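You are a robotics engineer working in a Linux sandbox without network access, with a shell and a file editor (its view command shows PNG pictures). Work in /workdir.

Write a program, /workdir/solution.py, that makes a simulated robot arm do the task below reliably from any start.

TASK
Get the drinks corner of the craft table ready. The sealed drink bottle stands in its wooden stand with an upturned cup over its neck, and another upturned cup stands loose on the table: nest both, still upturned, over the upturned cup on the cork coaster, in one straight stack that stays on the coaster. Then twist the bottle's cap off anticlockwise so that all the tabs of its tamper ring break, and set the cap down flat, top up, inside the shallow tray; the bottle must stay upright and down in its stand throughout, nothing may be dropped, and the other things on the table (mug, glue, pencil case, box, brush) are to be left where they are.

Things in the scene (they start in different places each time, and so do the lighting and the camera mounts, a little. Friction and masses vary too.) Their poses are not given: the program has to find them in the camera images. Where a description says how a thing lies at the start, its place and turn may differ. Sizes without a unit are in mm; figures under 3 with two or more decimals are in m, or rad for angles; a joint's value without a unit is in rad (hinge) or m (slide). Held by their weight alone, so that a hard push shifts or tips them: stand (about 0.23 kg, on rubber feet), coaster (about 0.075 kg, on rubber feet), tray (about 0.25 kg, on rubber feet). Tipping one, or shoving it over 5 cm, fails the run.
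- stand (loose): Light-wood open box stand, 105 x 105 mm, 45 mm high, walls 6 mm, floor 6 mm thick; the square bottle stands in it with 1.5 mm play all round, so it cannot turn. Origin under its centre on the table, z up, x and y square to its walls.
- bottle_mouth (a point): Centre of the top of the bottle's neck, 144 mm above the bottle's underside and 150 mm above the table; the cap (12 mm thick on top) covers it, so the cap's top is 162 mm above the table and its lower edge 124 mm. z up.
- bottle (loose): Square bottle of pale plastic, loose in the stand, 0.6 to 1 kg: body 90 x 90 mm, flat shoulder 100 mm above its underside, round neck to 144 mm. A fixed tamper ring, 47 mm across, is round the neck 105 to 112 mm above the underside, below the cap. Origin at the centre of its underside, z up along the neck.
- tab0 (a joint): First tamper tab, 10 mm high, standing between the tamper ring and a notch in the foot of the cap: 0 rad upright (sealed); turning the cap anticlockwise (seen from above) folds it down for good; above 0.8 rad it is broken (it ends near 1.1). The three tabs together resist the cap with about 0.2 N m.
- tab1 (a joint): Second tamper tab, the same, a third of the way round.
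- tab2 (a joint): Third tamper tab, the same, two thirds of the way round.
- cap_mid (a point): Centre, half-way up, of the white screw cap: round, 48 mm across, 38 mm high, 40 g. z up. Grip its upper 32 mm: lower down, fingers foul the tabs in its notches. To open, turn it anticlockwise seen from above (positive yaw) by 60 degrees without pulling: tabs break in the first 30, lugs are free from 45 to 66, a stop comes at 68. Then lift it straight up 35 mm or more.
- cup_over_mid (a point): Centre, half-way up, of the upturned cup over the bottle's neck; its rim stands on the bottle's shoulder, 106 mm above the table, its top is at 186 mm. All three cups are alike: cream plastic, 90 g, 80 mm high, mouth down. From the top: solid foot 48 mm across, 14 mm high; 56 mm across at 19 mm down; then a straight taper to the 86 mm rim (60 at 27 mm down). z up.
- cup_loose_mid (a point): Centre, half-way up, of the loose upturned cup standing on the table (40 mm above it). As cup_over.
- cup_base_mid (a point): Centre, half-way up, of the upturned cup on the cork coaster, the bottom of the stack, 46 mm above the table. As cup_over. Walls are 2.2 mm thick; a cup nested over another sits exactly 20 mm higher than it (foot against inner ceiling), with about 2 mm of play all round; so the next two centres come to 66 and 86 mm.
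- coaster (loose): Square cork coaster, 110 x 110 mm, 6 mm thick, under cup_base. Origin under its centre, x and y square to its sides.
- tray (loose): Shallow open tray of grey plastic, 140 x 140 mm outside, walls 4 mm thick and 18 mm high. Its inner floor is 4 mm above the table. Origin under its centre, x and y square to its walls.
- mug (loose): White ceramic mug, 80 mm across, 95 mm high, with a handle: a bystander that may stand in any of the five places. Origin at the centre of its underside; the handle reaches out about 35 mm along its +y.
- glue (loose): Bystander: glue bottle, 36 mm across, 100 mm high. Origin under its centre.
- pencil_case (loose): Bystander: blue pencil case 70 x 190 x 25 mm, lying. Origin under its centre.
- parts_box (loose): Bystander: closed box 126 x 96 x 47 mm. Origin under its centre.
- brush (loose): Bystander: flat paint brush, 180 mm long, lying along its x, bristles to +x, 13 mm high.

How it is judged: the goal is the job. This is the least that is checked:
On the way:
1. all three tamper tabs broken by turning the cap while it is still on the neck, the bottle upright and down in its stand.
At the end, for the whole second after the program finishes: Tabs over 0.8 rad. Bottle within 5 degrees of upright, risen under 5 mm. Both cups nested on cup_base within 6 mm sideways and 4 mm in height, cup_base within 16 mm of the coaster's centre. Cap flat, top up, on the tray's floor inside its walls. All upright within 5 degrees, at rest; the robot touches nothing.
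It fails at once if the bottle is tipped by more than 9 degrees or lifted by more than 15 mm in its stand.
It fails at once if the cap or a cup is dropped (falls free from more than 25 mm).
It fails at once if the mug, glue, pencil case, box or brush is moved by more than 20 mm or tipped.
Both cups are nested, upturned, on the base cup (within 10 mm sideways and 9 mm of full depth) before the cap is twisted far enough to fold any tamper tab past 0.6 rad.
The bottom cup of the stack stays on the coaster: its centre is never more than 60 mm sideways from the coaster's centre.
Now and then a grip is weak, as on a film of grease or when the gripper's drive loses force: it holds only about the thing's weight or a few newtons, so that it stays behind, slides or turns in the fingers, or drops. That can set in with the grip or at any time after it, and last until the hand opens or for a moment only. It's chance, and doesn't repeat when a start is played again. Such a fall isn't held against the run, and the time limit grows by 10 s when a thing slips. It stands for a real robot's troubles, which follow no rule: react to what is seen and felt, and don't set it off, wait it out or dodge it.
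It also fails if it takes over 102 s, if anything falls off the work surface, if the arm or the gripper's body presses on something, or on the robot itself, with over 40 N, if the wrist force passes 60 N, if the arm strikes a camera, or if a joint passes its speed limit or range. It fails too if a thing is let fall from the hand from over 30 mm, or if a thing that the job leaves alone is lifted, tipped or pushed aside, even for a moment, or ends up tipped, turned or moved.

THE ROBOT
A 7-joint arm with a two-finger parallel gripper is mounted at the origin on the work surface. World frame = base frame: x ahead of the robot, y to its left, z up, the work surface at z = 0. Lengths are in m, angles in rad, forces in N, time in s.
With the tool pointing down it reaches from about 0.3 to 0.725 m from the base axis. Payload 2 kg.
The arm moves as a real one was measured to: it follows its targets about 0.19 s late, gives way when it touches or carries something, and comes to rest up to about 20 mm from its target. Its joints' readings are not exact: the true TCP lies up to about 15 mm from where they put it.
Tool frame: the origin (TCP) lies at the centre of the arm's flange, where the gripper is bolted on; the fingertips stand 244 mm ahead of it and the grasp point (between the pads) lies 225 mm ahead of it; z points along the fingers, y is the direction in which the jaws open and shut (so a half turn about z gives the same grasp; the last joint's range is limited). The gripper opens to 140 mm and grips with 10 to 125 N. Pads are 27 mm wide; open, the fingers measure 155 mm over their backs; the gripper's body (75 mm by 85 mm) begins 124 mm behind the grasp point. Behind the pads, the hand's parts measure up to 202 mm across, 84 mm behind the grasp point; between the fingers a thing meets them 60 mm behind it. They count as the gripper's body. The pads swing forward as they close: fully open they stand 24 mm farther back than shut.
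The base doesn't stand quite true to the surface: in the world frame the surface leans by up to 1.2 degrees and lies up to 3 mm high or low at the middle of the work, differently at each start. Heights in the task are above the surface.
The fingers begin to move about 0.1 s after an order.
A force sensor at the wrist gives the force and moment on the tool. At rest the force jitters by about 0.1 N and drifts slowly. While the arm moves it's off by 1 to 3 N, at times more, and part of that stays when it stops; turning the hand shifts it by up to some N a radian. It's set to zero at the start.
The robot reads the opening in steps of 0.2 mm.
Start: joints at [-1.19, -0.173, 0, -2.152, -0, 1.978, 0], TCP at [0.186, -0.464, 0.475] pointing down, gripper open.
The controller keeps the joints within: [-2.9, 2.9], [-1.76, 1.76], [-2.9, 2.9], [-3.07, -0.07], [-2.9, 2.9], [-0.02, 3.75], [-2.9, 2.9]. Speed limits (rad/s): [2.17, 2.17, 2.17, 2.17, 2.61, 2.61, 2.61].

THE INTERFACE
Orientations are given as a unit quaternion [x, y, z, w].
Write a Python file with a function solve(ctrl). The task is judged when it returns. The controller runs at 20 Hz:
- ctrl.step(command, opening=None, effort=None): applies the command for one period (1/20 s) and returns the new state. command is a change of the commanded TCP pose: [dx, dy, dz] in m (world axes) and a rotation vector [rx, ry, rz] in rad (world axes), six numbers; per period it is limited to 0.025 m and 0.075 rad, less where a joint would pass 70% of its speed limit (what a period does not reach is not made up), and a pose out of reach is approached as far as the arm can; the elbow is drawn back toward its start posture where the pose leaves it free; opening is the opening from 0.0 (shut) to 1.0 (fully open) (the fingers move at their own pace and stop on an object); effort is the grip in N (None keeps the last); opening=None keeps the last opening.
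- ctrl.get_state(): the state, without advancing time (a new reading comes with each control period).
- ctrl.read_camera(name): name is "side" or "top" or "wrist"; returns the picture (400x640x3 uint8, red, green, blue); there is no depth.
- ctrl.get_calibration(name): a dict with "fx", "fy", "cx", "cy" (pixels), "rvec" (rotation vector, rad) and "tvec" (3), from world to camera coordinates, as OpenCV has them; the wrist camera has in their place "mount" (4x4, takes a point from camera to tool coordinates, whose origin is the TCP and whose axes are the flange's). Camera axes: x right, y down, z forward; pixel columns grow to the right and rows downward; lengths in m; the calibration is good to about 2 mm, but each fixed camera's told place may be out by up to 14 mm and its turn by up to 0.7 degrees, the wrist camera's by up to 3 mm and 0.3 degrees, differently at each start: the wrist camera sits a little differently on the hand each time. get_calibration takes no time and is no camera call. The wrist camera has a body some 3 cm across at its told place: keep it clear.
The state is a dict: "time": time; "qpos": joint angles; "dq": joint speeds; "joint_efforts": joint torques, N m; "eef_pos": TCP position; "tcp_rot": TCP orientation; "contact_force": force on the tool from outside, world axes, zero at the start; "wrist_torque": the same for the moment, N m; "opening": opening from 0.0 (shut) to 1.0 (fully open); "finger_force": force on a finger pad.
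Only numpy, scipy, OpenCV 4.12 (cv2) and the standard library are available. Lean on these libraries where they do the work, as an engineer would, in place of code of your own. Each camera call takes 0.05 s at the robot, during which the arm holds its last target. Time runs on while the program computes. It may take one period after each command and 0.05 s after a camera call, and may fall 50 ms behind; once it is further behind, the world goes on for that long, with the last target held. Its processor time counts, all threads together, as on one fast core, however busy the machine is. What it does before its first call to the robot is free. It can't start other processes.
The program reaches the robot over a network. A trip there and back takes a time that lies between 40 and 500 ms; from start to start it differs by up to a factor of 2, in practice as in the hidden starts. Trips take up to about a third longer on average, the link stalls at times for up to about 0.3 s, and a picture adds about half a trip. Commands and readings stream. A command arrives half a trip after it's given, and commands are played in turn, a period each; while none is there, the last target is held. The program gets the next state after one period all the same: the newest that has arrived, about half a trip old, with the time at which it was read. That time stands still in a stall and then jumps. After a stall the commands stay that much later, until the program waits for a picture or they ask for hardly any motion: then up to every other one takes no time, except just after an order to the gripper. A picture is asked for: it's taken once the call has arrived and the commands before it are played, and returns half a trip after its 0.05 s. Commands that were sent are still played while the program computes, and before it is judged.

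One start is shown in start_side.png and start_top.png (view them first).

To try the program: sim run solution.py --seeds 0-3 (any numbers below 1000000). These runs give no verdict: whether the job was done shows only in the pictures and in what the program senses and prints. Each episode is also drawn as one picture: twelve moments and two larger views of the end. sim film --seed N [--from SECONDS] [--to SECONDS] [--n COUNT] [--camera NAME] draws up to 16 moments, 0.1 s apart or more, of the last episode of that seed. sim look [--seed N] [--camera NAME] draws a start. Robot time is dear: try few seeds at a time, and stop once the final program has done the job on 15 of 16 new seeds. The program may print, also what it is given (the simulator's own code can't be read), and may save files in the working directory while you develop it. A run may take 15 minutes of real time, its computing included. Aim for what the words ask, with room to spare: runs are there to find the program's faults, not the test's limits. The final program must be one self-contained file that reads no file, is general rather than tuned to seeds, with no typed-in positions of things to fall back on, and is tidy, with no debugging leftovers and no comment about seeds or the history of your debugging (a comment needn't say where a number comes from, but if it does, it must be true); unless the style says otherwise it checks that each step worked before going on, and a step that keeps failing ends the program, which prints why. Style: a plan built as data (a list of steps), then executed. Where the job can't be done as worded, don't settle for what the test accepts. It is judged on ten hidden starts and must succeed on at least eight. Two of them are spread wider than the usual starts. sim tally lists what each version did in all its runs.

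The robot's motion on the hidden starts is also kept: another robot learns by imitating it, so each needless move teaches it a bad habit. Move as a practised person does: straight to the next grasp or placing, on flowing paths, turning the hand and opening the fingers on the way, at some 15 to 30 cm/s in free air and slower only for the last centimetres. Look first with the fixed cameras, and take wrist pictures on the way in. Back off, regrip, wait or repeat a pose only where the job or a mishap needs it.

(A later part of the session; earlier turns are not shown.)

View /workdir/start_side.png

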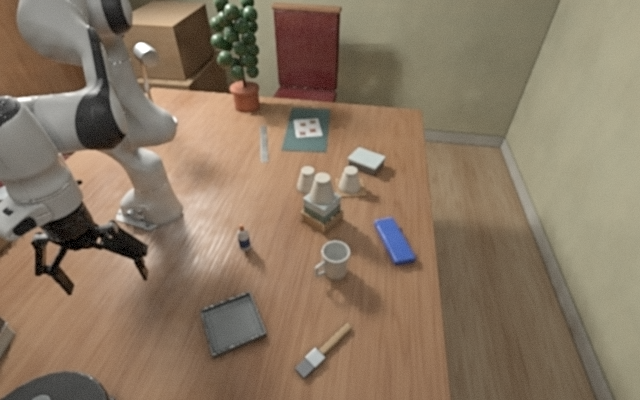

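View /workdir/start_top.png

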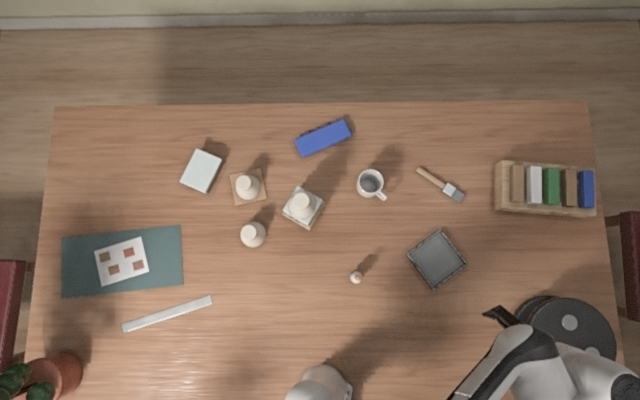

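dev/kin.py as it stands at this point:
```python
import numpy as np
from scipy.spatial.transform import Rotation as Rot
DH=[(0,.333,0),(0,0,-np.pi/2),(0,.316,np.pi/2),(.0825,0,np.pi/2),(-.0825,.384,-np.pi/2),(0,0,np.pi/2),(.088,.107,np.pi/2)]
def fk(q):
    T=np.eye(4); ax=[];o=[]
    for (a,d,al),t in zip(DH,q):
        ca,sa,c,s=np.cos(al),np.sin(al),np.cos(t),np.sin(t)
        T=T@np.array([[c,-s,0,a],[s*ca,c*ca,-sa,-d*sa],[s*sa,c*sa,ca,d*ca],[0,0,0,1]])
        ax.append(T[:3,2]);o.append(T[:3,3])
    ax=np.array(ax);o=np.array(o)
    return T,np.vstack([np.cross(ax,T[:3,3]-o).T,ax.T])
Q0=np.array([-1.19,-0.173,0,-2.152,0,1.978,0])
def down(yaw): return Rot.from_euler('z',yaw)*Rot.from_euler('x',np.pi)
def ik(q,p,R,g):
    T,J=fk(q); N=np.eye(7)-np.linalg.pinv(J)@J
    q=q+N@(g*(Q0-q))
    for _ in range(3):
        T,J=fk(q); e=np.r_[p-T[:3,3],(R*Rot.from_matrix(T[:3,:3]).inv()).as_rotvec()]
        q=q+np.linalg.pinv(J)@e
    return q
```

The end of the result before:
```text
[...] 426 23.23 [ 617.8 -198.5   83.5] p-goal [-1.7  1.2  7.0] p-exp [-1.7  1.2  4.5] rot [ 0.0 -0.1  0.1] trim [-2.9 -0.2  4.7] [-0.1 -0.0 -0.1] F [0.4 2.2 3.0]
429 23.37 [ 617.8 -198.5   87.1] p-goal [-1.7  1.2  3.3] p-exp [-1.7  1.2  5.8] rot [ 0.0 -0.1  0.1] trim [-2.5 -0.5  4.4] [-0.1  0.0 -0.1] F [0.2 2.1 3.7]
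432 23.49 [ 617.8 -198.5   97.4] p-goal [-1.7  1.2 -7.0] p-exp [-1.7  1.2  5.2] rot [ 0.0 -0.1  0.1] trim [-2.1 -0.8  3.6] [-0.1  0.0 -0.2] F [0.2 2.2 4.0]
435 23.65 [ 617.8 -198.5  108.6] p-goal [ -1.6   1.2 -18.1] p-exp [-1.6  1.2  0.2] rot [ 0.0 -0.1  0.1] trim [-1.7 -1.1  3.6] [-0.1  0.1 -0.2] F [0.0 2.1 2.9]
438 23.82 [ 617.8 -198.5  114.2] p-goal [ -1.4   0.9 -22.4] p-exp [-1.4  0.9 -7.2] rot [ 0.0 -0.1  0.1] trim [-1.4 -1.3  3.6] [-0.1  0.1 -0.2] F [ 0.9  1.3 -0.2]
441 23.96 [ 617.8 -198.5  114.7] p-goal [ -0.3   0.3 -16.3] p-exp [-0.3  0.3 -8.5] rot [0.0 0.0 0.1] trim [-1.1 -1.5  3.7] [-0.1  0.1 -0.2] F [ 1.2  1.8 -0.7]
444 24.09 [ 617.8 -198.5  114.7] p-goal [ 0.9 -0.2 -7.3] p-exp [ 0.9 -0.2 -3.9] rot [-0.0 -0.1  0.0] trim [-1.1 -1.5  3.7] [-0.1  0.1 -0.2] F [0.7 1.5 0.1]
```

```bash
cd /workdir; cat > dev/rec.py <<'E'
import numpy as np, pickle
class Rec:
    def __init__(s,c): s.c=c; s.log=[]; s.pics=[]; s.cal={n:c.get_calibration(n) for n in ('top','side','wrist')}; s.notes=[]
    def step(s,cmd,opening=None,effort=None):
        st=s.c.step(cmd,opening,effort); s.log.append((np.array(cmd),opening,effort,st)); return st
    def get_state(s): return s.c.get_state()
    def get_calibration(s,n): return s.c.get_calibration(n)
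    def read_camera(s,n):
        a=s.c.get_state(); im=s.c.read_camera(n); s.pics.append((len(s.log),n,a,s.c.get_state(),im)); return im
    def save(s,path): pickle.dump(dict(log=s.log,pics=s.pics,cal=s.cal,notes=s.notes),open(path,'wb'))
E
cat > dev/fit1.py <<'E'
import pickle,sys;sys.path.insert(0,'dev')
from kin import *
np.set_printoptions(precision=2,suppress=True,linewidth=200,floatmode='fixed')
log,pics,cal=pickle.load(open('/workdir/data/exp1.pkl','rb'))
Kq=np.diag([40,30,50,25,35,25,10.]);Kx=np.diag([750,750,750,15,15,15.])
Dq=np.diag([4,6,5,5,3,2,1.]);Dx=np.diag([37,37,37,2,2,2.])
q=Q0.copy();QC=[]
for p,y,s in log:
    T,J=fk(q); N=np.eye(7)-np.linalg.pinv(J)@J
    q=ik(q-0.04*q[2]*N[:,2],p,down(y),0); QC.append(q)
QC=np.array(QC); Q=np.array([s['qpos'] for *_,s in log]); V=np.array([s['dq'] for *_,s in log]); t=np.array([s['time'] for *_,s in log])
print((QC-Q)[[68,78,88,120,172,228,272,300,510,530]]*1e3)
A=np.gradient(V,axis=0)/.05
Js=[fk(q)[1] for q in Q]
for d in (2,3,4,5):
  out=[]
  for j in range(7):
    X=[];Y=[]
    for i in range(6,len(Q)):
        if abs(V[i,j])>0.015:
            J=Js[i]; K=Kq+J.T@Kx@J; D=Dq+J.T@Dx@J
            Y.append((K@(QC[i-d]-Q[i]))[j]); X.append([np.sign(V[i,j]),J[2,j],(D@V[i])[j],(K@V[i])[j],A[i,j]])
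    X=np.array(X);Y=np.array(Y); c=np.linalg.lstsq(X,Y,rcond=None)[0]; print(d,j+1,len(Y),c,'rms %.2f'%np.std(Y-X@c))
E
python3 dev/fit1.py
```

```text
[[ 57.90  16.82 -54.53  37.64 -22.15 -37.99  -4.71]
 [ 54.71  16.86 -51.25  37.34 -21.92 -37.20  -2.51]
 [ 51.26  16.34 -47.77  37.34 -21.71 -37.16  -0.76]
 [ 40.75  -9.57 -38.29  -6.21 -19.66  13.68   4.79]
 [ 25.74  -9.43 -25.18  -6.20 -18.11  13.66 -14.70]
 [ 20.95  18.38 -20.90  46.89  -7.24 -38.61  24.75]
 [ 13.47 -12.39 -14.45 -12.47   5.57  14.58  18.73]
 [ 10.79  23.54 -13.94  46.16  10.09  -8.14  11.99]
 [ 32.37 -26.44 -27.65 -19.45   0.17  15.58  27.85]
 [ 25.44 -25.96 -20.61 -18.97  -7.82  15.57  30.06]]
2 1 279 [ 1.34  0.00  0.27  0.22 11.19] rms 1.58
2 2 178 [2.85 5.56 0.68 0.17 4.25] rms 2.88
2 3 252 [ 0.87 20.69 -0.10  0.26 10.50] rms 1.46
2 4 182 [1.30 5.48 1.81 0.09 2.50] rms 1.45
2 5 69 [   0.54 -769.13    1.74    0.17    1.34] rms 0.21
2 6 139 [ 0.77  2.89 -1.18  0.30 -0.26] rms 0.30
2 7 82 [0.81 0.00 0.73 0.16 0.62] rms 0.28
3 1 279 [1.23 0.00 0.14 0.18 7.99] rms 1.19
3 2 178 [2.38 5.33 0.79 0.13 3.34] rms 2.12
3 3 252 [ 0.84 11.50 -0.15  0.21  7.47] rms 1.12
3 4 182 [1.28 5.10 1.57 0.07 1.70] rms 1.15
3 5 69 [   0.59 -580.51    1.46    0.13    0.84] rms 0.16
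3 6 139 [ 0.77  2.45 -1.08  0.27 -0.22] rms 0.23
3 7 82 [ 0.71 -0.00  0.09  0.19  0.38] rms 0.22
4 1 279 [1.15 0.00 0.03 0.14 5.43] rms 0.94
4 2 178 [1.99 5.12 0.89 0.09 2.51] rms 1.47
4 3 252 [ 0.81  4.07 -0.20  0.17  5.06] rms 0.90
4 4 182 [1.26 4.76 1.38 0.05 0.98] rms 0.90
4 5 69 [   0.62 -444.24    1.24    0.09    0.43] rms 0.14
4 6 139 [ 0.75  2.03 -0.97  0.23 -0.19] rms 0.19
4 7 82 [ 0.66 -0.00 -0.47  0.21  0.18] rms 0.19
5 1 279 [ 1.10  0.00 -0.06  0.10  3.56] rms 0.80
5 2 178 [1.67 4.95 0.97 0.05 1.78] rms 0.99
5 3 252 [ 0.79 -1.03 -0.24  0.12  3.29] rms 0.79
5 4 182 [1.23 4.47 1.24 0.02 0.37] rms 0.70
5 5 69 [   0.62 -361.56    1.08    0.05    0.13] rms 0.13
5 6 139 [ 0.73  1.62 -0.84  0.18 -0.17] rms 0.16
5 7 82 [ 0.63 -0.00 -0.94  0.22  0.03] rms 0.17
```

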